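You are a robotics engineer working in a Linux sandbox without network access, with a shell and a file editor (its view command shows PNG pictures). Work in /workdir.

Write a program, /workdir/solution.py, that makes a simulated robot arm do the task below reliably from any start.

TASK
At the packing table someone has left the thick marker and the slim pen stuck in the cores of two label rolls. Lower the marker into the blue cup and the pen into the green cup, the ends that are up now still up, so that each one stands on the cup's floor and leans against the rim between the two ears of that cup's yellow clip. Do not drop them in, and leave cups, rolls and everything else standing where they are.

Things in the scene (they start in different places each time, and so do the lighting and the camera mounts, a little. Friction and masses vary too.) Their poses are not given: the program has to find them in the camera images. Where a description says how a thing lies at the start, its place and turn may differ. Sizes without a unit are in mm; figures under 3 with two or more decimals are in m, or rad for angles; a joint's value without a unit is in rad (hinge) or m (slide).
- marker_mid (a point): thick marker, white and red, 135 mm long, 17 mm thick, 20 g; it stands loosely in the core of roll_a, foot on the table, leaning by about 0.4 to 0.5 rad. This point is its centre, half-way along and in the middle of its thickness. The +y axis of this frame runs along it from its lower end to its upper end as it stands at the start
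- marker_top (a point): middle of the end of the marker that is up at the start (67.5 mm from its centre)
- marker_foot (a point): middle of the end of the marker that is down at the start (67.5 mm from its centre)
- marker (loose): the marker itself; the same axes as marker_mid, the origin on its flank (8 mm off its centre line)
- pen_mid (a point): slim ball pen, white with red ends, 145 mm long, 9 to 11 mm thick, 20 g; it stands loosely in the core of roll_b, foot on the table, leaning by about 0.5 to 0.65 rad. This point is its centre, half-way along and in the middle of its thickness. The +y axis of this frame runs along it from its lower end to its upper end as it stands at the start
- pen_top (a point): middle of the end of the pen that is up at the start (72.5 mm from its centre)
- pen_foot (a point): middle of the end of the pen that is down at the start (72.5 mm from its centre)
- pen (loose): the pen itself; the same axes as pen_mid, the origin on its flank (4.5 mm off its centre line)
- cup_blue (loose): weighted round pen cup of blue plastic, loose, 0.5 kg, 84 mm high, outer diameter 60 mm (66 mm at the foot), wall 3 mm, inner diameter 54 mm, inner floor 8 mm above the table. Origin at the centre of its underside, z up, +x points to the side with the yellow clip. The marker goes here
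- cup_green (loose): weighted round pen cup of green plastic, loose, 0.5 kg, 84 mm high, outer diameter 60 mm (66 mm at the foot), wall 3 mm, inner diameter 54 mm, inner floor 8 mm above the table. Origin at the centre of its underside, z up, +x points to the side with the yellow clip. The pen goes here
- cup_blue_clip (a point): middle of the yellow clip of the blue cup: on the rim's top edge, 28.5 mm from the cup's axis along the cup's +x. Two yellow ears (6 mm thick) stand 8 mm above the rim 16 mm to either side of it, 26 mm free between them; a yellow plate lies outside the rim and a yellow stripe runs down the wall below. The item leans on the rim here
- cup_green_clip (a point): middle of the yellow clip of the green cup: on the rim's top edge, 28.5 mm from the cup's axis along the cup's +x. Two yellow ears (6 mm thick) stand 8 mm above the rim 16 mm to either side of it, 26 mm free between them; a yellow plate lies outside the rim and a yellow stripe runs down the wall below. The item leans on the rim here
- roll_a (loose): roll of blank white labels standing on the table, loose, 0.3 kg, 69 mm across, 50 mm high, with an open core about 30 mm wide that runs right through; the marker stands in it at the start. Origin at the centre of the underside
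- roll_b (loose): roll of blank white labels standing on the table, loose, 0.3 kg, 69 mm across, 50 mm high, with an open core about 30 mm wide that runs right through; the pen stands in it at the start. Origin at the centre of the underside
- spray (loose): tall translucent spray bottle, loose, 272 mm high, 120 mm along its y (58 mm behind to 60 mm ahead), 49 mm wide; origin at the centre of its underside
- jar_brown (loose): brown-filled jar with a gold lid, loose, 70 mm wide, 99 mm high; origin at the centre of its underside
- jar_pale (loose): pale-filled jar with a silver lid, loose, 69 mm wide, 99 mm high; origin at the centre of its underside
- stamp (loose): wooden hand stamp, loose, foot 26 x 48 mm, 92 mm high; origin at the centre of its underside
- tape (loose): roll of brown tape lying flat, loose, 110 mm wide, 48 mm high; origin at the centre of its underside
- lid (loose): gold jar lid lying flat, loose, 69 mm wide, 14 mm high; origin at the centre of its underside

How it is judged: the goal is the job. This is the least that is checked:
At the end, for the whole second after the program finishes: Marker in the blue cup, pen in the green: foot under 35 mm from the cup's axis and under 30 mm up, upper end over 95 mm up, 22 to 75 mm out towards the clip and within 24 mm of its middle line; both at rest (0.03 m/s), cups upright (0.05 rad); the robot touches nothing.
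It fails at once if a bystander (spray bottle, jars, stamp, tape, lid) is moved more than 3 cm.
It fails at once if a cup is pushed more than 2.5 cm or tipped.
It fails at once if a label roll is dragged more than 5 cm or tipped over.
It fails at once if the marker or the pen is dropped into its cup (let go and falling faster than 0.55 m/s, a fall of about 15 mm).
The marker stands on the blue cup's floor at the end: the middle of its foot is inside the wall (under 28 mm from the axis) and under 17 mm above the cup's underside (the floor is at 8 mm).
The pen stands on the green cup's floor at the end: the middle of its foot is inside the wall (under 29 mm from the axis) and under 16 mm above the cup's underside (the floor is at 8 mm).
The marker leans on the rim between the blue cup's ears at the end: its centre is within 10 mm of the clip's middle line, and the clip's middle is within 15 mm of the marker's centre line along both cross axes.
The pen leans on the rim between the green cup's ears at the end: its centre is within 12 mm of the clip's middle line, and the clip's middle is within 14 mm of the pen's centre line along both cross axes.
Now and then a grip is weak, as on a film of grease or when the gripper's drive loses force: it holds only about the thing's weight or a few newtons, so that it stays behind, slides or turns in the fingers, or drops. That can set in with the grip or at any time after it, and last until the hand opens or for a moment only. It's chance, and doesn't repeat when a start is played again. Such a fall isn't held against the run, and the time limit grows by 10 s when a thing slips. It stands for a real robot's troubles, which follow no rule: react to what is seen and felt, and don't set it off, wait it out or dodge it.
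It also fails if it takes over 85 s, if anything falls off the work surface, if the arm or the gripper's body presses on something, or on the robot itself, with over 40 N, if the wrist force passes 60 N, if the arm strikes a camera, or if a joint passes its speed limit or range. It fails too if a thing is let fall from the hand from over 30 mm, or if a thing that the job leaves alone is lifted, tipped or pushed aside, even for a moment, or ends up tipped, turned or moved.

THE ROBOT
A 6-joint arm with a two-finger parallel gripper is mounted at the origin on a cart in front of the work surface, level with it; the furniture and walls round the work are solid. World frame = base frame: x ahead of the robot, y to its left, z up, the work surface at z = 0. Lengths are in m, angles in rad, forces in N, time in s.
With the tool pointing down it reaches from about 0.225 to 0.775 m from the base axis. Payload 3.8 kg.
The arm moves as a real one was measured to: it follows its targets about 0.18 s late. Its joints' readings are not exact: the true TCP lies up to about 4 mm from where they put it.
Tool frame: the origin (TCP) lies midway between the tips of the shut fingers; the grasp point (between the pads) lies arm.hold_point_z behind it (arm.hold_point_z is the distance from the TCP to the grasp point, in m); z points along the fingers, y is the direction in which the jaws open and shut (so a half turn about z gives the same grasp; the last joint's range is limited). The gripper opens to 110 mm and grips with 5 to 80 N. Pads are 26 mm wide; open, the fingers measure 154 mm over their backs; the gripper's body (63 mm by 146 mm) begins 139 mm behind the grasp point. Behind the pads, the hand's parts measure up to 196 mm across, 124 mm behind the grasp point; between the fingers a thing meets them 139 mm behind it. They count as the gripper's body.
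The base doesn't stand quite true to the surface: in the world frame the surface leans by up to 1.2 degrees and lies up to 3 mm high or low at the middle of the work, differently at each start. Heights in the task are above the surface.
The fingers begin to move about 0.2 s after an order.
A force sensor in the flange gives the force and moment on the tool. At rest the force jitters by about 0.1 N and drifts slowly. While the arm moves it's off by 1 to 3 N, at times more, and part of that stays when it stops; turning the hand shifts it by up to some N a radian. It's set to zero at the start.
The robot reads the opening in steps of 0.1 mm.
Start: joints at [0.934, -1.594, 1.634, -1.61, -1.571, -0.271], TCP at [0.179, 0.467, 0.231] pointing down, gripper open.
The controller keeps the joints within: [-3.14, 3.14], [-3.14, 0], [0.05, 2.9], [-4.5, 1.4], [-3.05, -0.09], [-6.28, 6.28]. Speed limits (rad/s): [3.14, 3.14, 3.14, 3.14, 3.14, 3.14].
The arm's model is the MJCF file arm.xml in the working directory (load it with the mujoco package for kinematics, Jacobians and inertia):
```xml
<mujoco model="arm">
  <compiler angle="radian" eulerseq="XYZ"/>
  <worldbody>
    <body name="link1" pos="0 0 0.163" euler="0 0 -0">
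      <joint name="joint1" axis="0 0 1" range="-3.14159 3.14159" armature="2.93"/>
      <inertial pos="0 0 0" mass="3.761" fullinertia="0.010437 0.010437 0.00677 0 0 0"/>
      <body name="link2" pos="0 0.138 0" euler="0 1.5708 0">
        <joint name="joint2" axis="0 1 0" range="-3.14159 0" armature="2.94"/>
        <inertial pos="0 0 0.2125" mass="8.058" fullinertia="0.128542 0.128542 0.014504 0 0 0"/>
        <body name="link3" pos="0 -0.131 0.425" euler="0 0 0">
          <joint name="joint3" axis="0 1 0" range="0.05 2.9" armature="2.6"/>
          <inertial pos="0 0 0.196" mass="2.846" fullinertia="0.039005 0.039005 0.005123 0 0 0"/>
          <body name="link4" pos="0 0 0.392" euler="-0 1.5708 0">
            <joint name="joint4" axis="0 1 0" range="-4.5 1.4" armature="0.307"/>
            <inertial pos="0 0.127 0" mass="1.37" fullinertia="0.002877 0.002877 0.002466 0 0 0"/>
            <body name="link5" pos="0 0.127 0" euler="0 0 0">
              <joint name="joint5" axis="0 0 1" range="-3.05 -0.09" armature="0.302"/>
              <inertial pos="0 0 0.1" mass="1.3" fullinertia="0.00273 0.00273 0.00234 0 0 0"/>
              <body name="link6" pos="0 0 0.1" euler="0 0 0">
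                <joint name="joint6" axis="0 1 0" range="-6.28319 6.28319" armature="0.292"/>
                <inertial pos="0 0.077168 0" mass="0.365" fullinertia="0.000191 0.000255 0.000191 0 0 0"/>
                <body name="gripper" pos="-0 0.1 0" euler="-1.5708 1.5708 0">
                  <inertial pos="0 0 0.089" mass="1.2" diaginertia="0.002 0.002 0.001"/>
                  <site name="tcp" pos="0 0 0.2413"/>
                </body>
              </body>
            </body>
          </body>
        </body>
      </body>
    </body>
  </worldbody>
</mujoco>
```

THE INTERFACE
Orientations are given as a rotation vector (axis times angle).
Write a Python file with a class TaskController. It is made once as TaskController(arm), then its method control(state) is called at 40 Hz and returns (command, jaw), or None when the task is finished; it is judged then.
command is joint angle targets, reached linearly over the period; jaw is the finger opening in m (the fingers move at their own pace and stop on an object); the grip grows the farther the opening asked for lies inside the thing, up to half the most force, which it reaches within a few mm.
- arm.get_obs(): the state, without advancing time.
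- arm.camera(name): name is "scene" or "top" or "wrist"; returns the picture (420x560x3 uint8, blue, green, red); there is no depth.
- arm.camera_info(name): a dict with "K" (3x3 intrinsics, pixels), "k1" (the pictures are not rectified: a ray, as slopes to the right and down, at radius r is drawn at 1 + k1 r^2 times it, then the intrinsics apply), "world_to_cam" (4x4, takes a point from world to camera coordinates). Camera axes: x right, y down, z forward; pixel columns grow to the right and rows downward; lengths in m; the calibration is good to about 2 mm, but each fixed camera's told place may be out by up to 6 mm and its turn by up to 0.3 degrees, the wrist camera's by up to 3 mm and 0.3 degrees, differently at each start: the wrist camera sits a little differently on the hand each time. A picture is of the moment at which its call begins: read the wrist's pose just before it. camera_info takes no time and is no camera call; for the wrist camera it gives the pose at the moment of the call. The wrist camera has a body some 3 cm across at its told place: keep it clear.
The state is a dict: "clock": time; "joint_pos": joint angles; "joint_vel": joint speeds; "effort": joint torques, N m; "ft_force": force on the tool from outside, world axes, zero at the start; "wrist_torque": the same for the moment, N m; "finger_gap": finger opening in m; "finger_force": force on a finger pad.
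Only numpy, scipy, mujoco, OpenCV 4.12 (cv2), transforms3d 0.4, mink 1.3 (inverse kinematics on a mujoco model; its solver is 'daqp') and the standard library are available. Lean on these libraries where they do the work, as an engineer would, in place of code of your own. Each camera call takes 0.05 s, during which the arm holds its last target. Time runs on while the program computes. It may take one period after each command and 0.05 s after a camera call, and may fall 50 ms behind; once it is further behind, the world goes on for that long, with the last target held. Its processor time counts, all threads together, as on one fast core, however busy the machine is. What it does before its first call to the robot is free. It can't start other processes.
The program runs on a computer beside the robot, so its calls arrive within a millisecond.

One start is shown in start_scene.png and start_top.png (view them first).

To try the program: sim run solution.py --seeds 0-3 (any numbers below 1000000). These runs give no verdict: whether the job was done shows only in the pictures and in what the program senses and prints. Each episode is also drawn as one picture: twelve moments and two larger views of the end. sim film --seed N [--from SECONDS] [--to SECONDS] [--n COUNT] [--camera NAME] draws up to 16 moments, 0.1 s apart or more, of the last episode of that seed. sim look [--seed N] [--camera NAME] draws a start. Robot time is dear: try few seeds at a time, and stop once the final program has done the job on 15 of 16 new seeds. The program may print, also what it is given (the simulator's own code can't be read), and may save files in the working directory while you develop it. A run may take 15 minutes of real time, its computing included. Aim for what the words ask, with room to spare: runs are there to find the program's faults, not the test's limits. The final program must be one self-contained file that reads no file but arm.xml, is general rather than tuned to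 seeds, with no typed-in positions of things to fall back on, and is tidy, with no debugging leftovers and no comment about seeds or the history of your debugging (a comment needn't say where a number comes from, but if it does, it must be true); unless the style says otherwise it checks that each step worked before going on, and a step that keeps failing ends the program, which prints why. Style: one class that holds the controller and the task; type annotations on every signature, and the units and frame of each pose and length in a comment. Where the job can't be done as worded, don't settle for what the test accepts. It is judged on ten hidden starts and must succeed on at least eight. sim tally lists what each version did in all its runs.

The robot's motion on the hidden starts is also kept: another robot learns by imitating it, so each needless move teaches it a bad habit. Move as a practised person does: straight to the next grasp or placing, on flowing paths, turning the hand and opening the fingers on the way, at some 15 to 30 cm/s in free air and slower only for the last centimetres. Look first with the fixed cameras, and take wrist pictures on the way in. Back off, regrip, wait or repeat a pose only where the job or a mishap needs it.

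View /workdir/start_scene.png

View /workdir/start_top.png

```bash
cd /workdir; ls -la; cat arm.xml | head -5; sim --help; sim run --help; sim look --help; sim film --help; nproc; python -V
```

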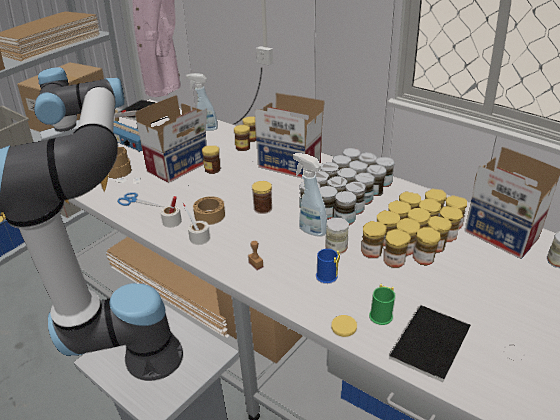

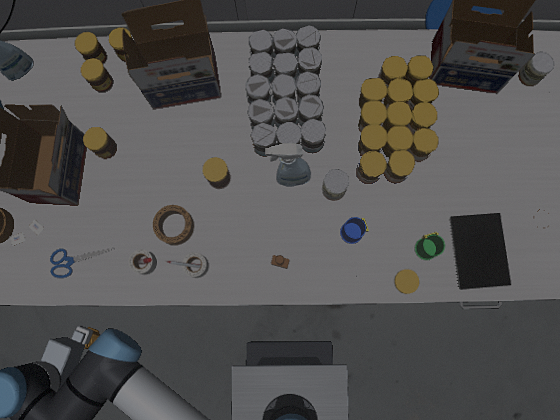

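```text
total 764
drwxr-xr-x  3 agent agent   4096 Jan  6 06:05 .
drwxr-xr-x 23 root  root    4096 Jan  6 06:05 ..
-rw-r--r--  1 agent agent   1907 Jan  1  1970 arm.xml
drwxr-xr-x  2 agent agent   4096 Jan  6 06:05 pics
-rw-r--r--  1 agent agent 424105 Jan  1  1970 start_scene.png
-rw-r--r--  1 agent agent 338286 Jan  1  1970 start_top.png
<mujoco model="arm">
  <compiler angle="radian" eulerseq="XYZ"/>
  <worldbody>
    <body name="link1" pos="0 0 0.163" euler="0 0 -0">
      <joint name="joint1" axis="0 0 1" range="-3.14159 3.14159" armature="2.93"/>
usage: sim [-h] {run,look,film,tally} ...

positional arguments:
  {run,look,film,tally}

options:
  -h, --help            show this help message and exit
usage: sim run [-h] [--seeds SEEDS] [--film] program

positional arguments:
  program

options:
  -h, --help     show this help message and exit
  --seeds SEEDS
  --film
usage: sim look [-h] [--seed SEED] [--camera CAMERA]

options:
  -h, --help       show this help message and exit
  --seed SEED
  --camera CAMERA
usage: sim film [-h] [--seed SEED] [--from START] [--to STOP] [--n N]
                [--camera CAMERA]

options:
  -h, --help       show this help message and exit
  --seed SEED
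  --from START
  --to STOP
  --n N
  --camera CAMERA
4
Python 3.13.15
```

```bash
cd /workdir; mkdir -p d; cat > probe.py <<'E'
import numpy as np, cv2, pickle, os, time
class TaskController:
    def __init__(s, arm):
        s.arm=arm
        print([a for a in dir(arm) if not a.startswith('_')], arm.hold_point_z)
        d={}
        for n in ('scene','top','wrist'):
            d[n]=(arm.camera_info(n),arm.camera(n))
        d['obs']=arm.get_obs()
        k=len([f for f in os.listdir('d') if f.startswith('st')])
        pickle.dump(d,open(f'd/st{k}_{os.getpid()}.pk','wb'))
        np.set_printoptions(precision=4,suppress=True)
        if k==0:
            for n in ('scene','top','wrist'): print(n,d[n][0])
            print(d['obs'])
    def control(s,st): return None
E
sim run probe.py --seeds 0-0; ls d pics; sim look --seed 1 --camera wrist; sim tally
```

```text
seed 0: ran (1.45 s)
  peaks (forces smoothed over 0.04 s; joint_speed as a share of its limit): {'wrist_N': 0.03, 'joint_speed': 0.0}
  printed:
    ['Unreachable', 'camera', 'camera_info', 'get_obs', 'hold_point_z'] 0.0189
    scene {'K': array([[495.3084,   0.    , 283.6844],
           [  0.    , 495.3084, 221.3684],
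           [  0.    ,   0.    ,   1.    ]]), 'k1': -0.1845663373170062, 'world_to_cam': array([[ 0.6122, -0.7899, -0.0366, -0.3394],
           [-0.4762, -0.3314, -0.8145,  0.3333],
           [ 0.6312,  0.5161, -0.579 ,  1.25  ],
           [ 0.    ,  0.    ,  0.    ,  1.    ]])}
    top {'K': array([[494.724 ,   0.    , 279.7882],
           [  0.    , 494.724 , 209.4166],
           [  0.    ,   0.    ,   1.    ]]), 'k1': -0.08238521807413711, 'world_to_cam': array([[-0.0046, -0.9999, -0.0101,  0.0179],
           [-0.9795,  0.0065, -0.2016,  0.5753],
           [ 0.2016,  0.0089, -0.9794,  1.3   ],
           [ 0.    ,  0.    ,  0.    ,  1.    ]])}
    wrist {'K': array([[315.1411,   0.    , 281.5537],
           [  0.    , 315.1411, 207.7113],
           [  0.    ,   0.    ,   1.    ]]), 'k1': -0.05355746467940269, 'world_to_cam': array([[ 0.9345, -0.3559, -0.0007,  0.0204],
           [-0.3485, -0.9157,  0.2003,  0.4627],
           [-0.0719, -0.1869, -0.9797,  0.5562],
           [ 0.    ,  0.    ,  0.    ,  1.    ]])}
    {'clock': 0.15, 'joint_pos': array([ 0.9337, -1.5943,  1.6338, -1.6103, -1.5708, -0.2713]), 'joint_vel': array([-0.0012, -0.0008, -0.0024,  0.0018, -0.002 ,  0.0001]), 'effort': array([ -0.0312, -23.9185, -24.5501,  -2.773 ,   0.0033,   0.024 ]), 'ft_force': array([-0.0341,  0.1609, -0.1251]), 'wrist_torque': array([ 0.0012,  0.0075, -0.009 ]), 'finger_force': 0.0, 'finger_gap': 0.11055899999999999}
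1 run
d:
st0_891.pk

pics:
picture: /workdir/pics/look_1.png
version 1, probe.py: 1 runs, on seeds 0; peak wrist force 0 N, highest fall 0 mm, largest shift of a thing to be left alone 0 mm
The program as it stands hasn't run.
```

```bash
cd /workdir; rm d/*; sed -i "s/k=len(.*/k=time.time()/; s/f'd\/st{k}_{os.getpid()}.pk'/f'd\/st{k:.3f}.pk'/; /print(/d; /if k==0/d" probe.py; cat probe.py;  sim run probe.py --seeds 0-11; ls d pics
```

View /workdir/pics/look_1.png

```text
import numpy as np, cv2, pickle, os, time
class TaskController:
    def __init__(s, arm):
        s.arm=arm
        d={}
        for n in ('scene','top','wrist'):
            d[n]=(arm.camera_info(n),arm.camera(n))
        d['obs']=arm.get_obs()
        k=time.time()
        pickle.dump(d,open(f'd/st{k:.3f}.pk','wb'))
        np.set_printoptions(precision=4,suppress=True)
    def control(s,st): return None
seed 0: ran (1.45 s)
  peaks (forces smoothed over 0.04 s; joint_speed as a share of its limit): {'wrist_N': 0.03, 'joint_speed': 0.0}
seed 1: ran (1.45 s)
  peaks (forces smoothed over 0.04 s; joint_speed as a share of its limit): {'wrist_N': 0.02, 'joint_speed': 0.0}
seed 2: ran (1.45 s)
  peaks (forces smoothed over 0.04 s; joint_speed as a share of its limit): {'wrist_N': 0.03, 'joint_speed': 0.0}
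seed 3: ran (1.45 s)
  peaks (forces smoothed over 0.04 s; joint_speed as a share of its limit): {'wrist_N': 0.03, 'joint_speed': 0.0}
seed 4: ran (1.45 s)
  peaks (forces smoothed over 0.04 s; joint_speed as a share of its limit): {'wrist_N': 0.02, 'joint_speed': 0.0}
seed 5: ran (1.45 s)
  peaks (forces smoothed over 0.04 s; joint_speed as a share of its limit): {'wrist_N': 0.03, 'joint_speed': 0.0}
seed 6: ran (1.45 s)
  peaks (forces smoothed over 0.04 s; joint_speed as a share of its limit): {'wrist_N': 0.03, 'joint_speed': 0.0}
seed 7: ran (1.45 s)
  peaks (forces smoothed over 0.04 s; joint_speed as a share of its limit): {'wrist_N': 0.02, 'joint_speed': 0.0}
seed 8: ran (1.45 s)
  peaks (forces smoothed over 0.04 s; joint_speed as a share of its limit): {'wrist_N': 0.04, 'joint_speed': 0.0}
seed 9: ran (1.51 s, 0.06 s of it while the program computed)
  peaks (forces smoothed over 0.04 s; joint_speed as a share of its limit): {'wrist_N': 0.02, 'joint_speed': 0.0}
seed 10: ran (1.45 s)
  peaks (forces smoothed over 0.04 s; joint_speed as a share of its limit): {'wrist_N': 0.03, 'joint_speed': 0.0}
seed 11: ran (1.45 s)
  peaks (forces smoothed over 0.04 s; joint_speed as a share of its limit): {'wrist_N': 0.02, 'joint_speed': 0.0}
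12 run
d:
st1799215569.498.pk
st1799215574.035.pk
st1799215574.344.pk
st1799215574.712.pk
st1799215580.344.pk
st1799215586.086.pk
st1799215587.357.pk
st1799215592.170.pk
st1799215593.999.pk
st1799215600.117.pk
st1799215601.116.pk
st1799215606.816.pk

pics:
look_1.png
```

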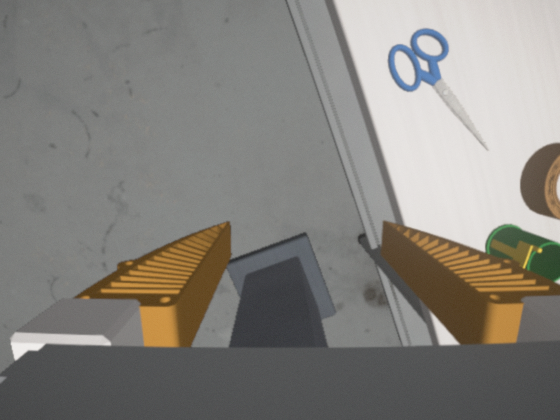

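```bash
cd /workdir; cat > v.py <<'E'
import pickle,glob,cv2,numpy as np
fs=sorted(glob.glob('d/st*'))
T=[];S=[]
for f in fs:
    d=pickle.load(open(f,'rb'))
    t=d['top'][1][130:320,90:490]
    t=np.clip(t*(200/np.percentile(t,80)),0,255).astype('uint8')
    T.append(cv2.resize(t,None,fx=2,fy=2,interpolation=cv2.INTER_CUBIC))
    S.append(cv2.resize(d['scene'][1][130:370,110:460],None,fx=2,fy=2,interpolation=cv2.INTER_CUBIC))
    for n in('top','scene','wrist'):
        M=np.linalg.inv(d[n][0]['world_to_cam']); print(n,M[:3,3].round(3),M[:3,2].round(2),end=' ')
    print(d['wrist'][0]['K'][0],d['wrist'][0]['k1'])
cv2.imwrite('pics/T.png',np.vstack([np.hstack(T[i:i+2]) for i in range(0,12,2)]))
cv2.imwrite('pics/S.png',np.vstack([np.hstack(S[i:i+3]) for i in range(0,12,3)]))
E
python v.py
```

View /workdir/pics/T.png

View /workdir/pics/S.png

```text
top [0.301 0.002 1.389] [ 0.2   0.01 -0.98] scene [-0.423 -0.803  0.983] [ 0.63  0.52 -0.58] wrist [0.182 0.535 0.452] [-0.07 -0.19 -0.98] [315.14107523   0.         281.55368596] -0.05355746467940269
top [0.324 0.009 1.386] [ 0.16 -0.01 -0.99] scene [-0.39  -0.772  1.008] [ 0.63  0.51 -0.59] wrist [0.182 0.535 0.452] [-0.07 -0.19 -0.98] [315.14107523   0.         281.55368596] -0.05355746467940269
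top [ 0.282 -0.02   1.409] [ 0.2   0.02 -0.98] scene [-0.431 -0.806  0.982] [ 0.64  0.51 -0.58] wrist [0.182 0.535 0.452] [-0.07 -0.19 -0.98] [315.14107523   0.         281.55368596] -0.05355746467940269
top [ 0.274 -0.009  1.398] [ 0.2   0.01 -0.98] scene [-0.438 -0.786  0.975] [ 0.64  0.52 -0.57] wrist [0.182 0.535 0.452] [-0.07 -0.19 -0.98] [315.14107523   0.         281.55368596] -0.05355746467940269
top [0.319 0.011 1.384] [ 0.19 -0.01 -0.98] scene [-0.4   -0.765  1.03 ] [ 0.62  0.49 -0.61] wrist [0.182 0.535 0.452] [-0.07 -0.19 -0.98] [315.14107523   0.         281.55368596] -0.05355746467940269
top [ 0.277 -0.018  1.409] [ 0.21  0.01 -0.98] scene [-0.418 -0.781  0.977] [ 0.65  0.52 -0.56] wrist [0.182 0.535 0.452] [-0.07 -0.19 -0.98] [315.14107523   0.         281.55368596] -0.05355746467940269
top [ 0.304 -0.017  1.413] [ 0.18  0.01 -0.98] scene [-0.391 -0.767  1.028] [ 0.62  0.51 -0.59] wrist [0.182 0.535 0.452] [-0.07 -0.19 -0.98] [315.14107523   0.         281.55368596] -0.05355746467940269
top [ 0.289 -0.005  1.377] [ 0.19 -0.01 -0.98] scene [-0.445 -0.801  0.966] [ 0.66  0.51 -0.55] wrist [0.182 0.535 0.452] [-0.07 -0.19 -0.98] [315.14107523   0.         281.55368596] -0.05355746467940269
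top [0.286 0.015 1.403] [ 0.21 -0.02 -0.98] scene [-0.431 -0.773  1.018] [ 0.65  0.49 -0.58] wrist [0.182 0.535 0.452] [-0.07 -0.19 -0.98] [315.14107523   0.         281.55368596] -0.05355746467940269
top [0.292 0.011 1.411] [ 0.2   0.01 -0.98] scene [-0.412 -0.753  1.006] [ 0.64  0.49 -0.59] wrist [0.182 0.535 0.452] [-0.07 -0.19 -0.98] [315.14107523   0.         281.55368596] -0.05355746467940269
top [ 0.309 -0.009  1.417] [ 0.18 -0.01 -0.98] scene [-0.423 -0.778  0.997] [ 0.64  0.5  -0.58] wrist [0.182 0.535 0.452] [-0.07 -0.19 -0.98] [315.14107523   0.         281.55368596] -0.05355746467940269
top [0.268 0.013 1.375] [ 0.23 -0.01 -0.97] scene [-0.443 -0.761  1.004] [ 0.64  0.5  -0.59] wrist [0.182 0.535 0.452] [-0.07 -0.19 -0.98] [315.14107523   0.         281.55368596] -0.05355746467940269
```

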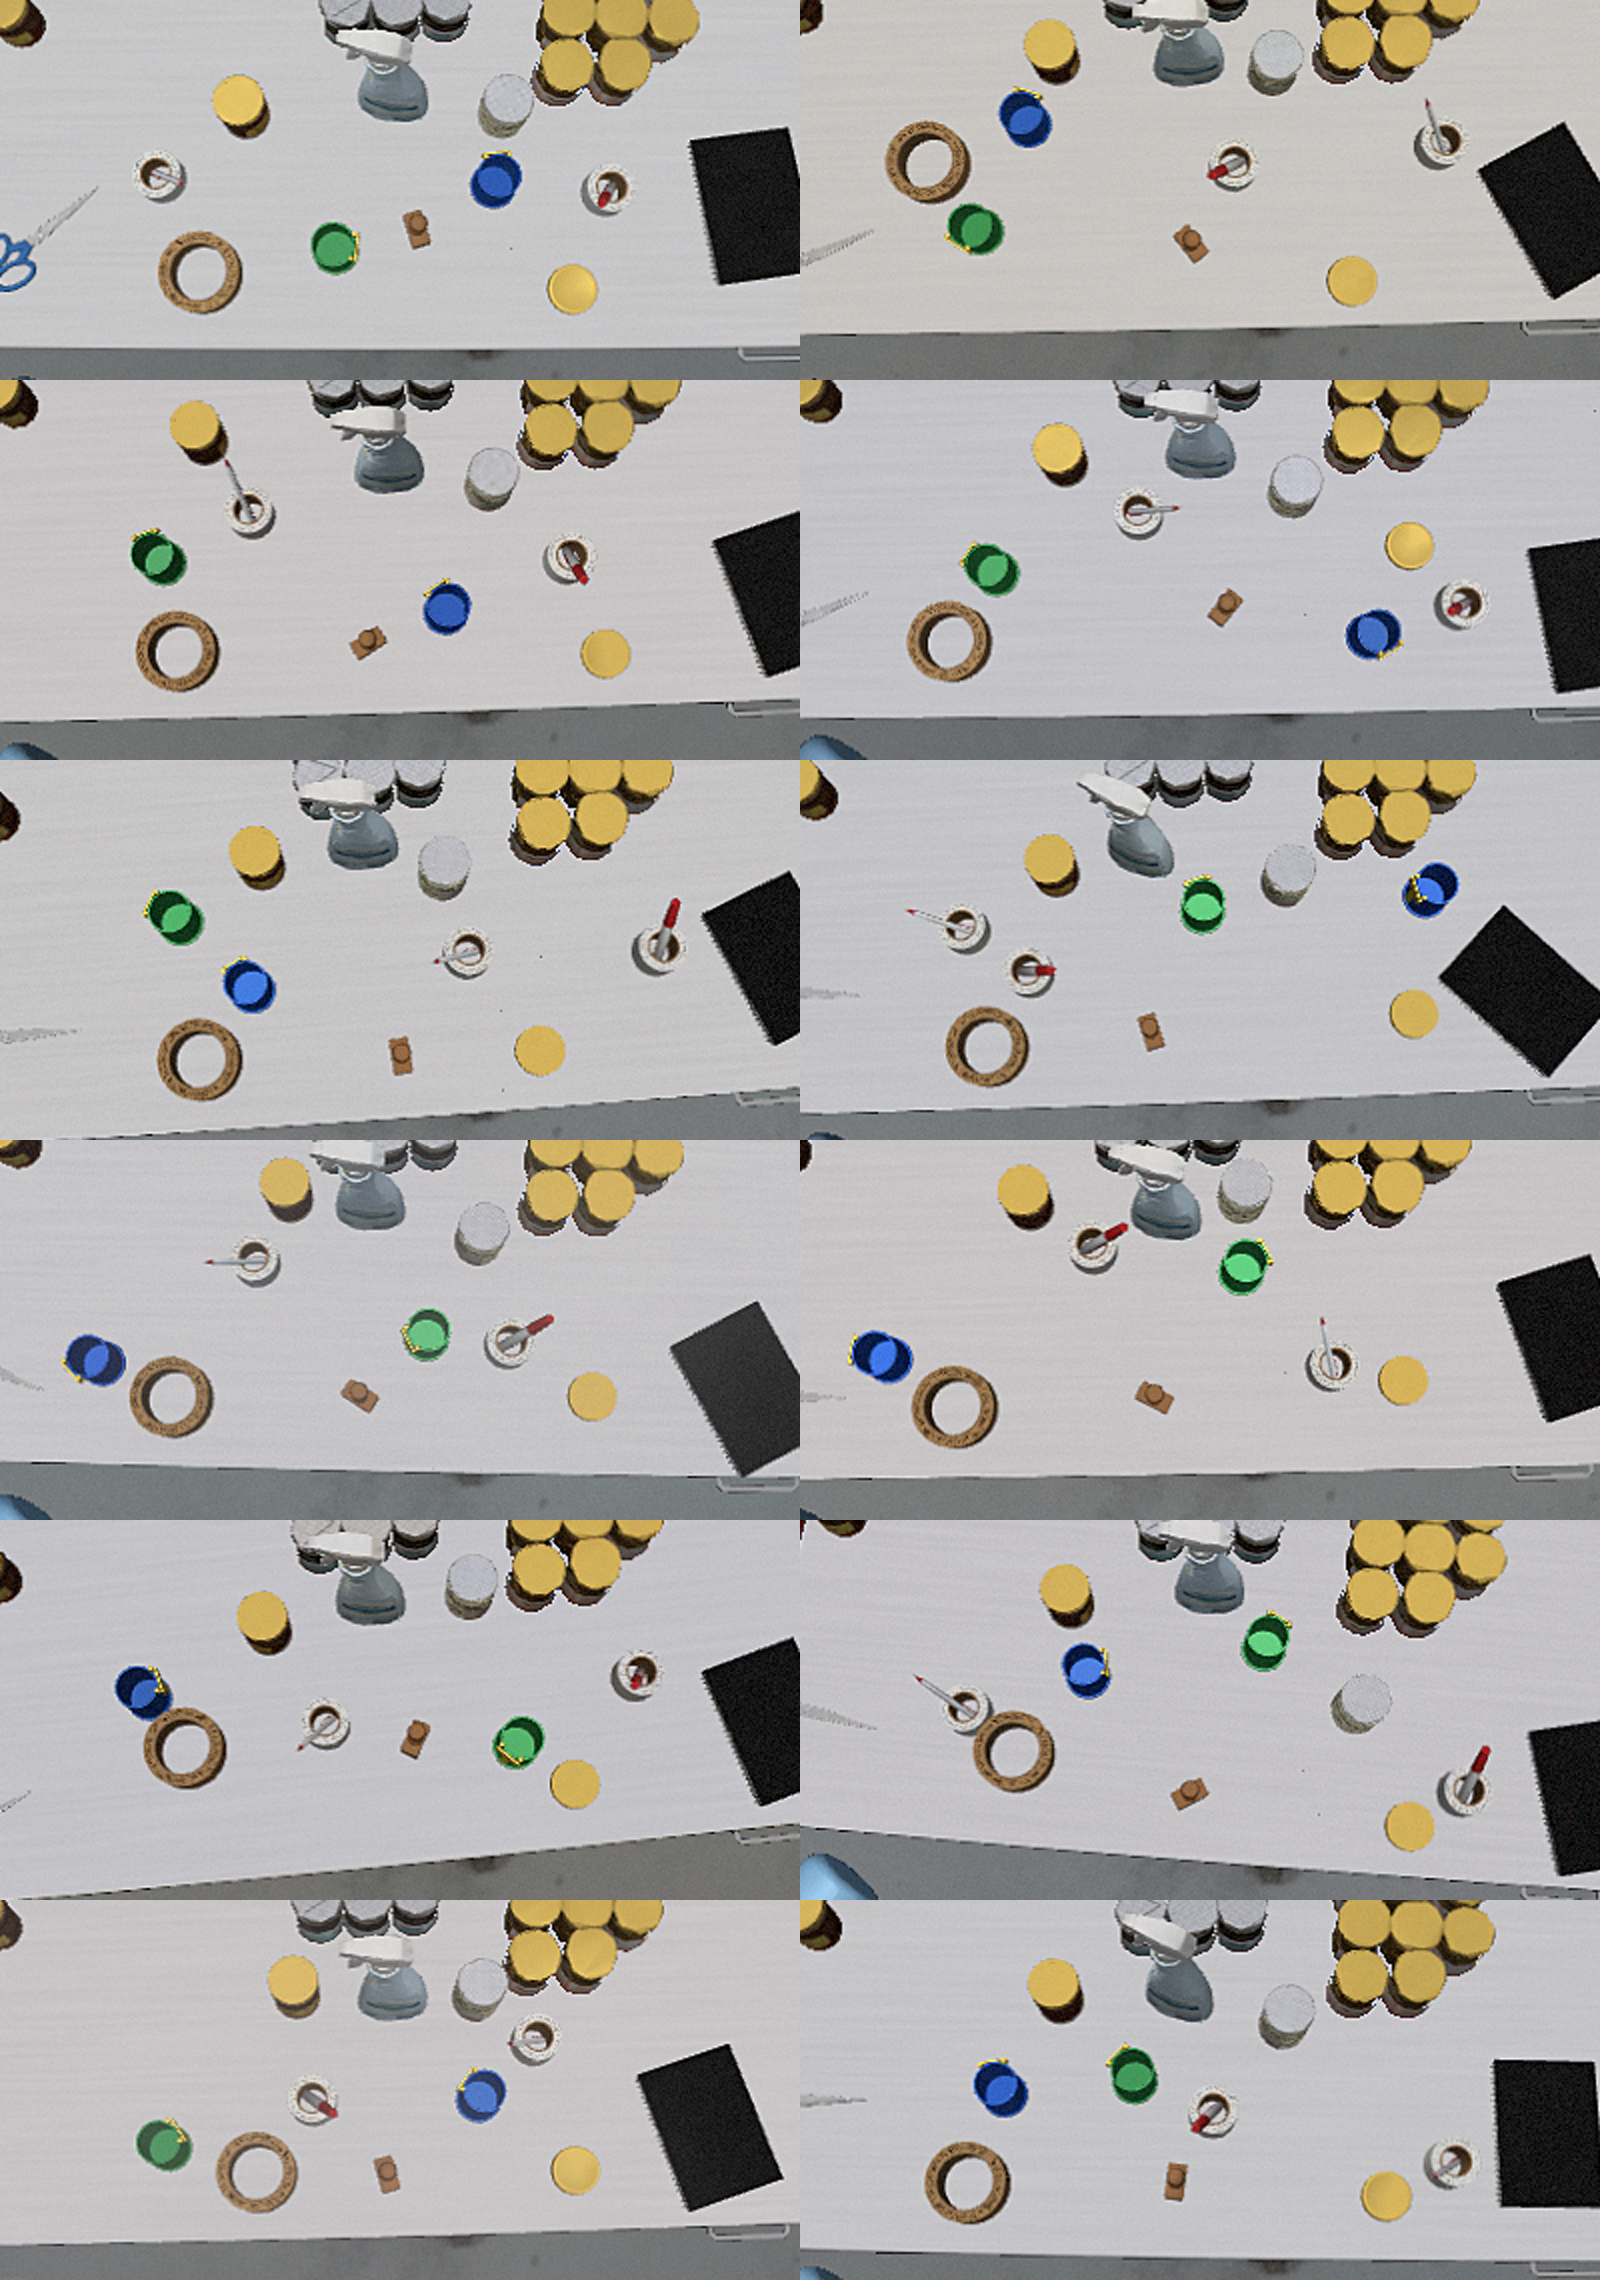

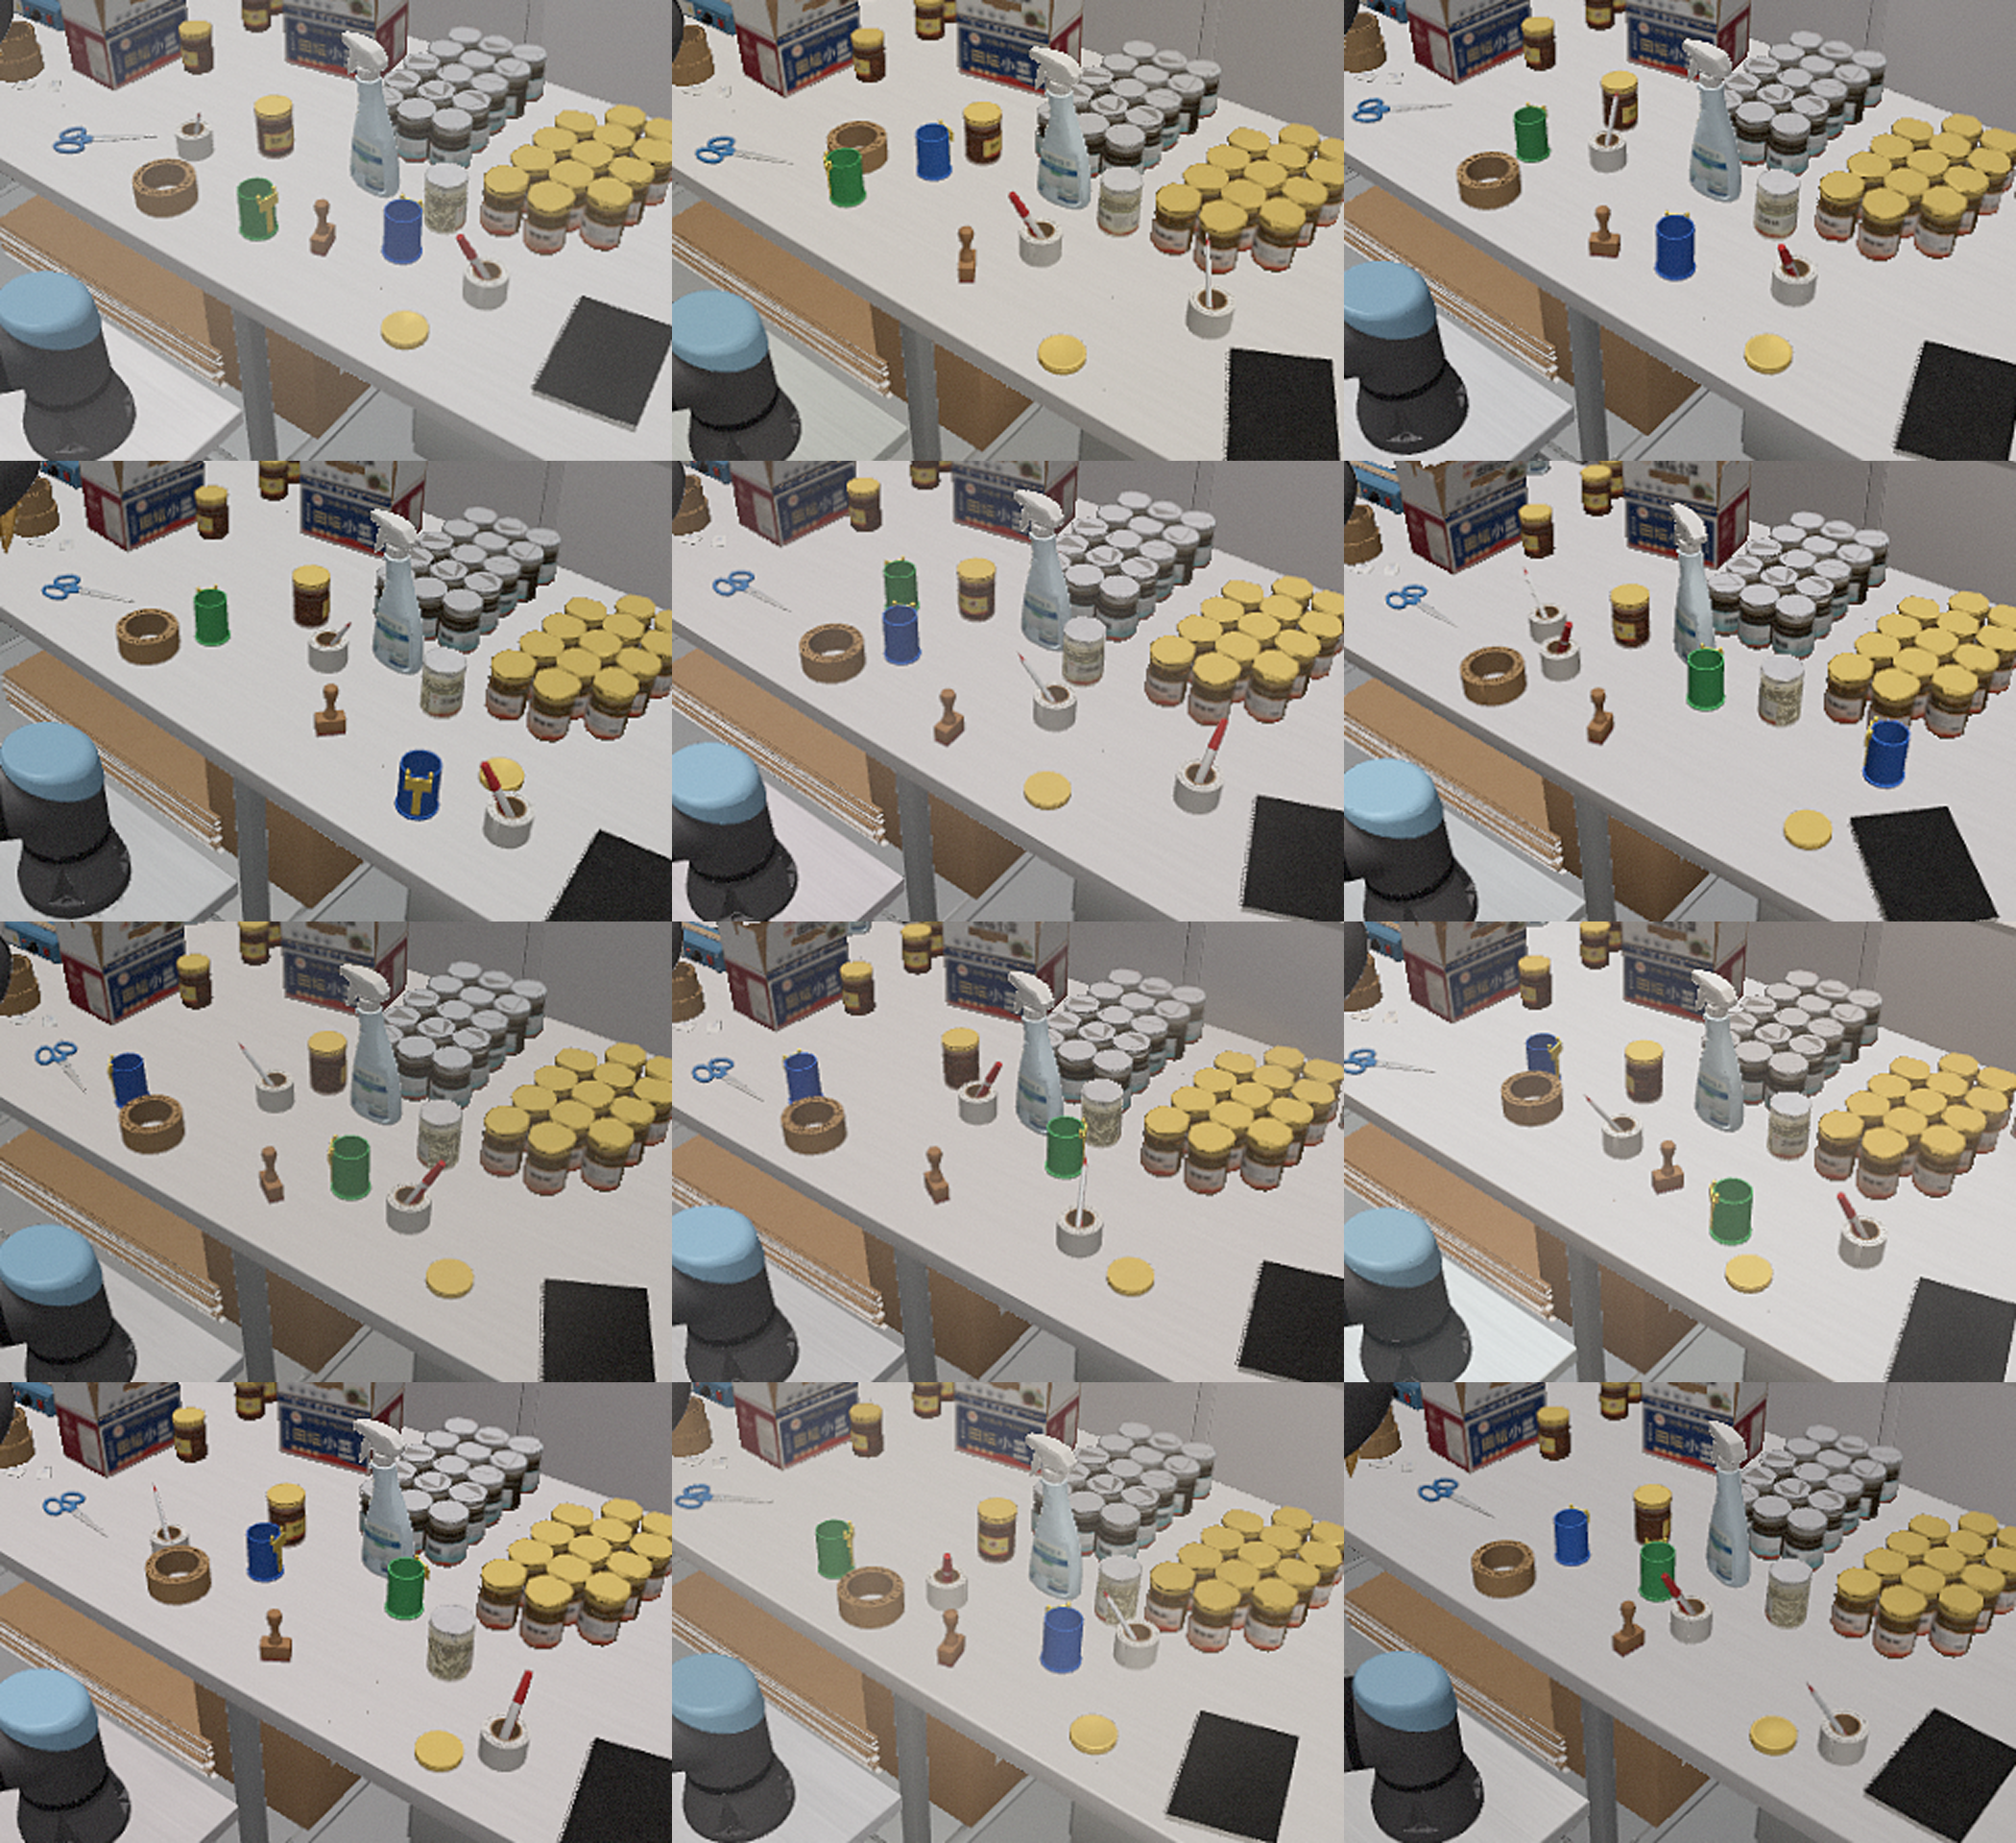

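```bash
cd /workdir; cat > util.py <<'E'
import numpy as np, cv2, pickle, glob
def ray(info,uv):
    p=cv2.undistortPoints(np.array(uv,float).reshape(-1,1,2),info['K'],np.array([info['k1'],0,0,0])).reshape(-1,2)
    M=np.linalg.inv(info['world_to_cam']); return M[:3,3],np.c_[p,np.ones(len(p))]@M[:3,:3].T
def onz(info,uv,z):
    o,d=ray(info,uv); return o+d*((z-o[2])/d[:,2:])
def starts(): return [pickle.load(open(f,'rb')) for f in sorted(glob.glob('d/st*'))]
E
python - <<'E'
from util import *
import mujoco
S=starts()
d=S[4];i=d['top'][0]
for n,p,z in[('rollb',(466,954-760),.05),('pentip',(436,961-760),.125),('rolla',(660,946-760),.05),('mtop',(676,903-760),.12),('green',(170,912-760),.084),('blue',(246,983-760),.084),('spray',(340,797-760),.26)]:
    print(n,onz(i,[(p[0]/2+90,p[1]/2+130)],z).round(4))
m=mujoco.MjModel.from_xml_path('arm.xml');D=mujoco.MjData(m);D.qpos[:]=d['obs']['joint_pos'];mujoco.mj_forward(m,D)
T=np.eye(4);T[:3,:3]=D.site_xmat[0].reshape(3,3);T[:3,3]=D.site_xpos[0]
np.set_printoptions(precision=4,suppress=True)
print(T);print(np.linalg.inv(T)@np.linalg.inv(d['wrist'][0]['world_to_cam']))
E
sim look --seed 4 --camera top
```

View /workdir/pics/look_4.png

```text
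rollb [[ 0.5242 -0.1186  0.05  ]]
pentip [[ 0.5065 -0.0719  0.125 ]]
rolla [[ 0.5154 -0.3863  0.05  ]]
mtop [[ 0.5604 -0.3941  0.12  ]]
green [[0.6052 0.2769 0.084 ]]
blue [[0.5016 0.1789 0.084 ]]
spray [[0.6911 0.0342 0.26  ]]
[[-0.3577 -0.9338 -0.      0.1788]
 [-0.9338  0.3577 -0.      0.4669]
 [ 0.     -0.     -1.      0.2311]
 [ 0.      0.      0.      1.    ]]
[[-0.002   0.9797  0.2002 -0.0647]
 [-1.     -0.0021  0.0003  0.0212]
 [ 0.0007 -0.2002  0.9797 -0.2212]
 [ 0.      0.      0.      1.    ]]
picture: /workdir/pics/look_2.png
```

```text
The path /workdir/pics/look_4.png does not exist. Please provide a valid path.
```

View /workdir/pics/look_2.png

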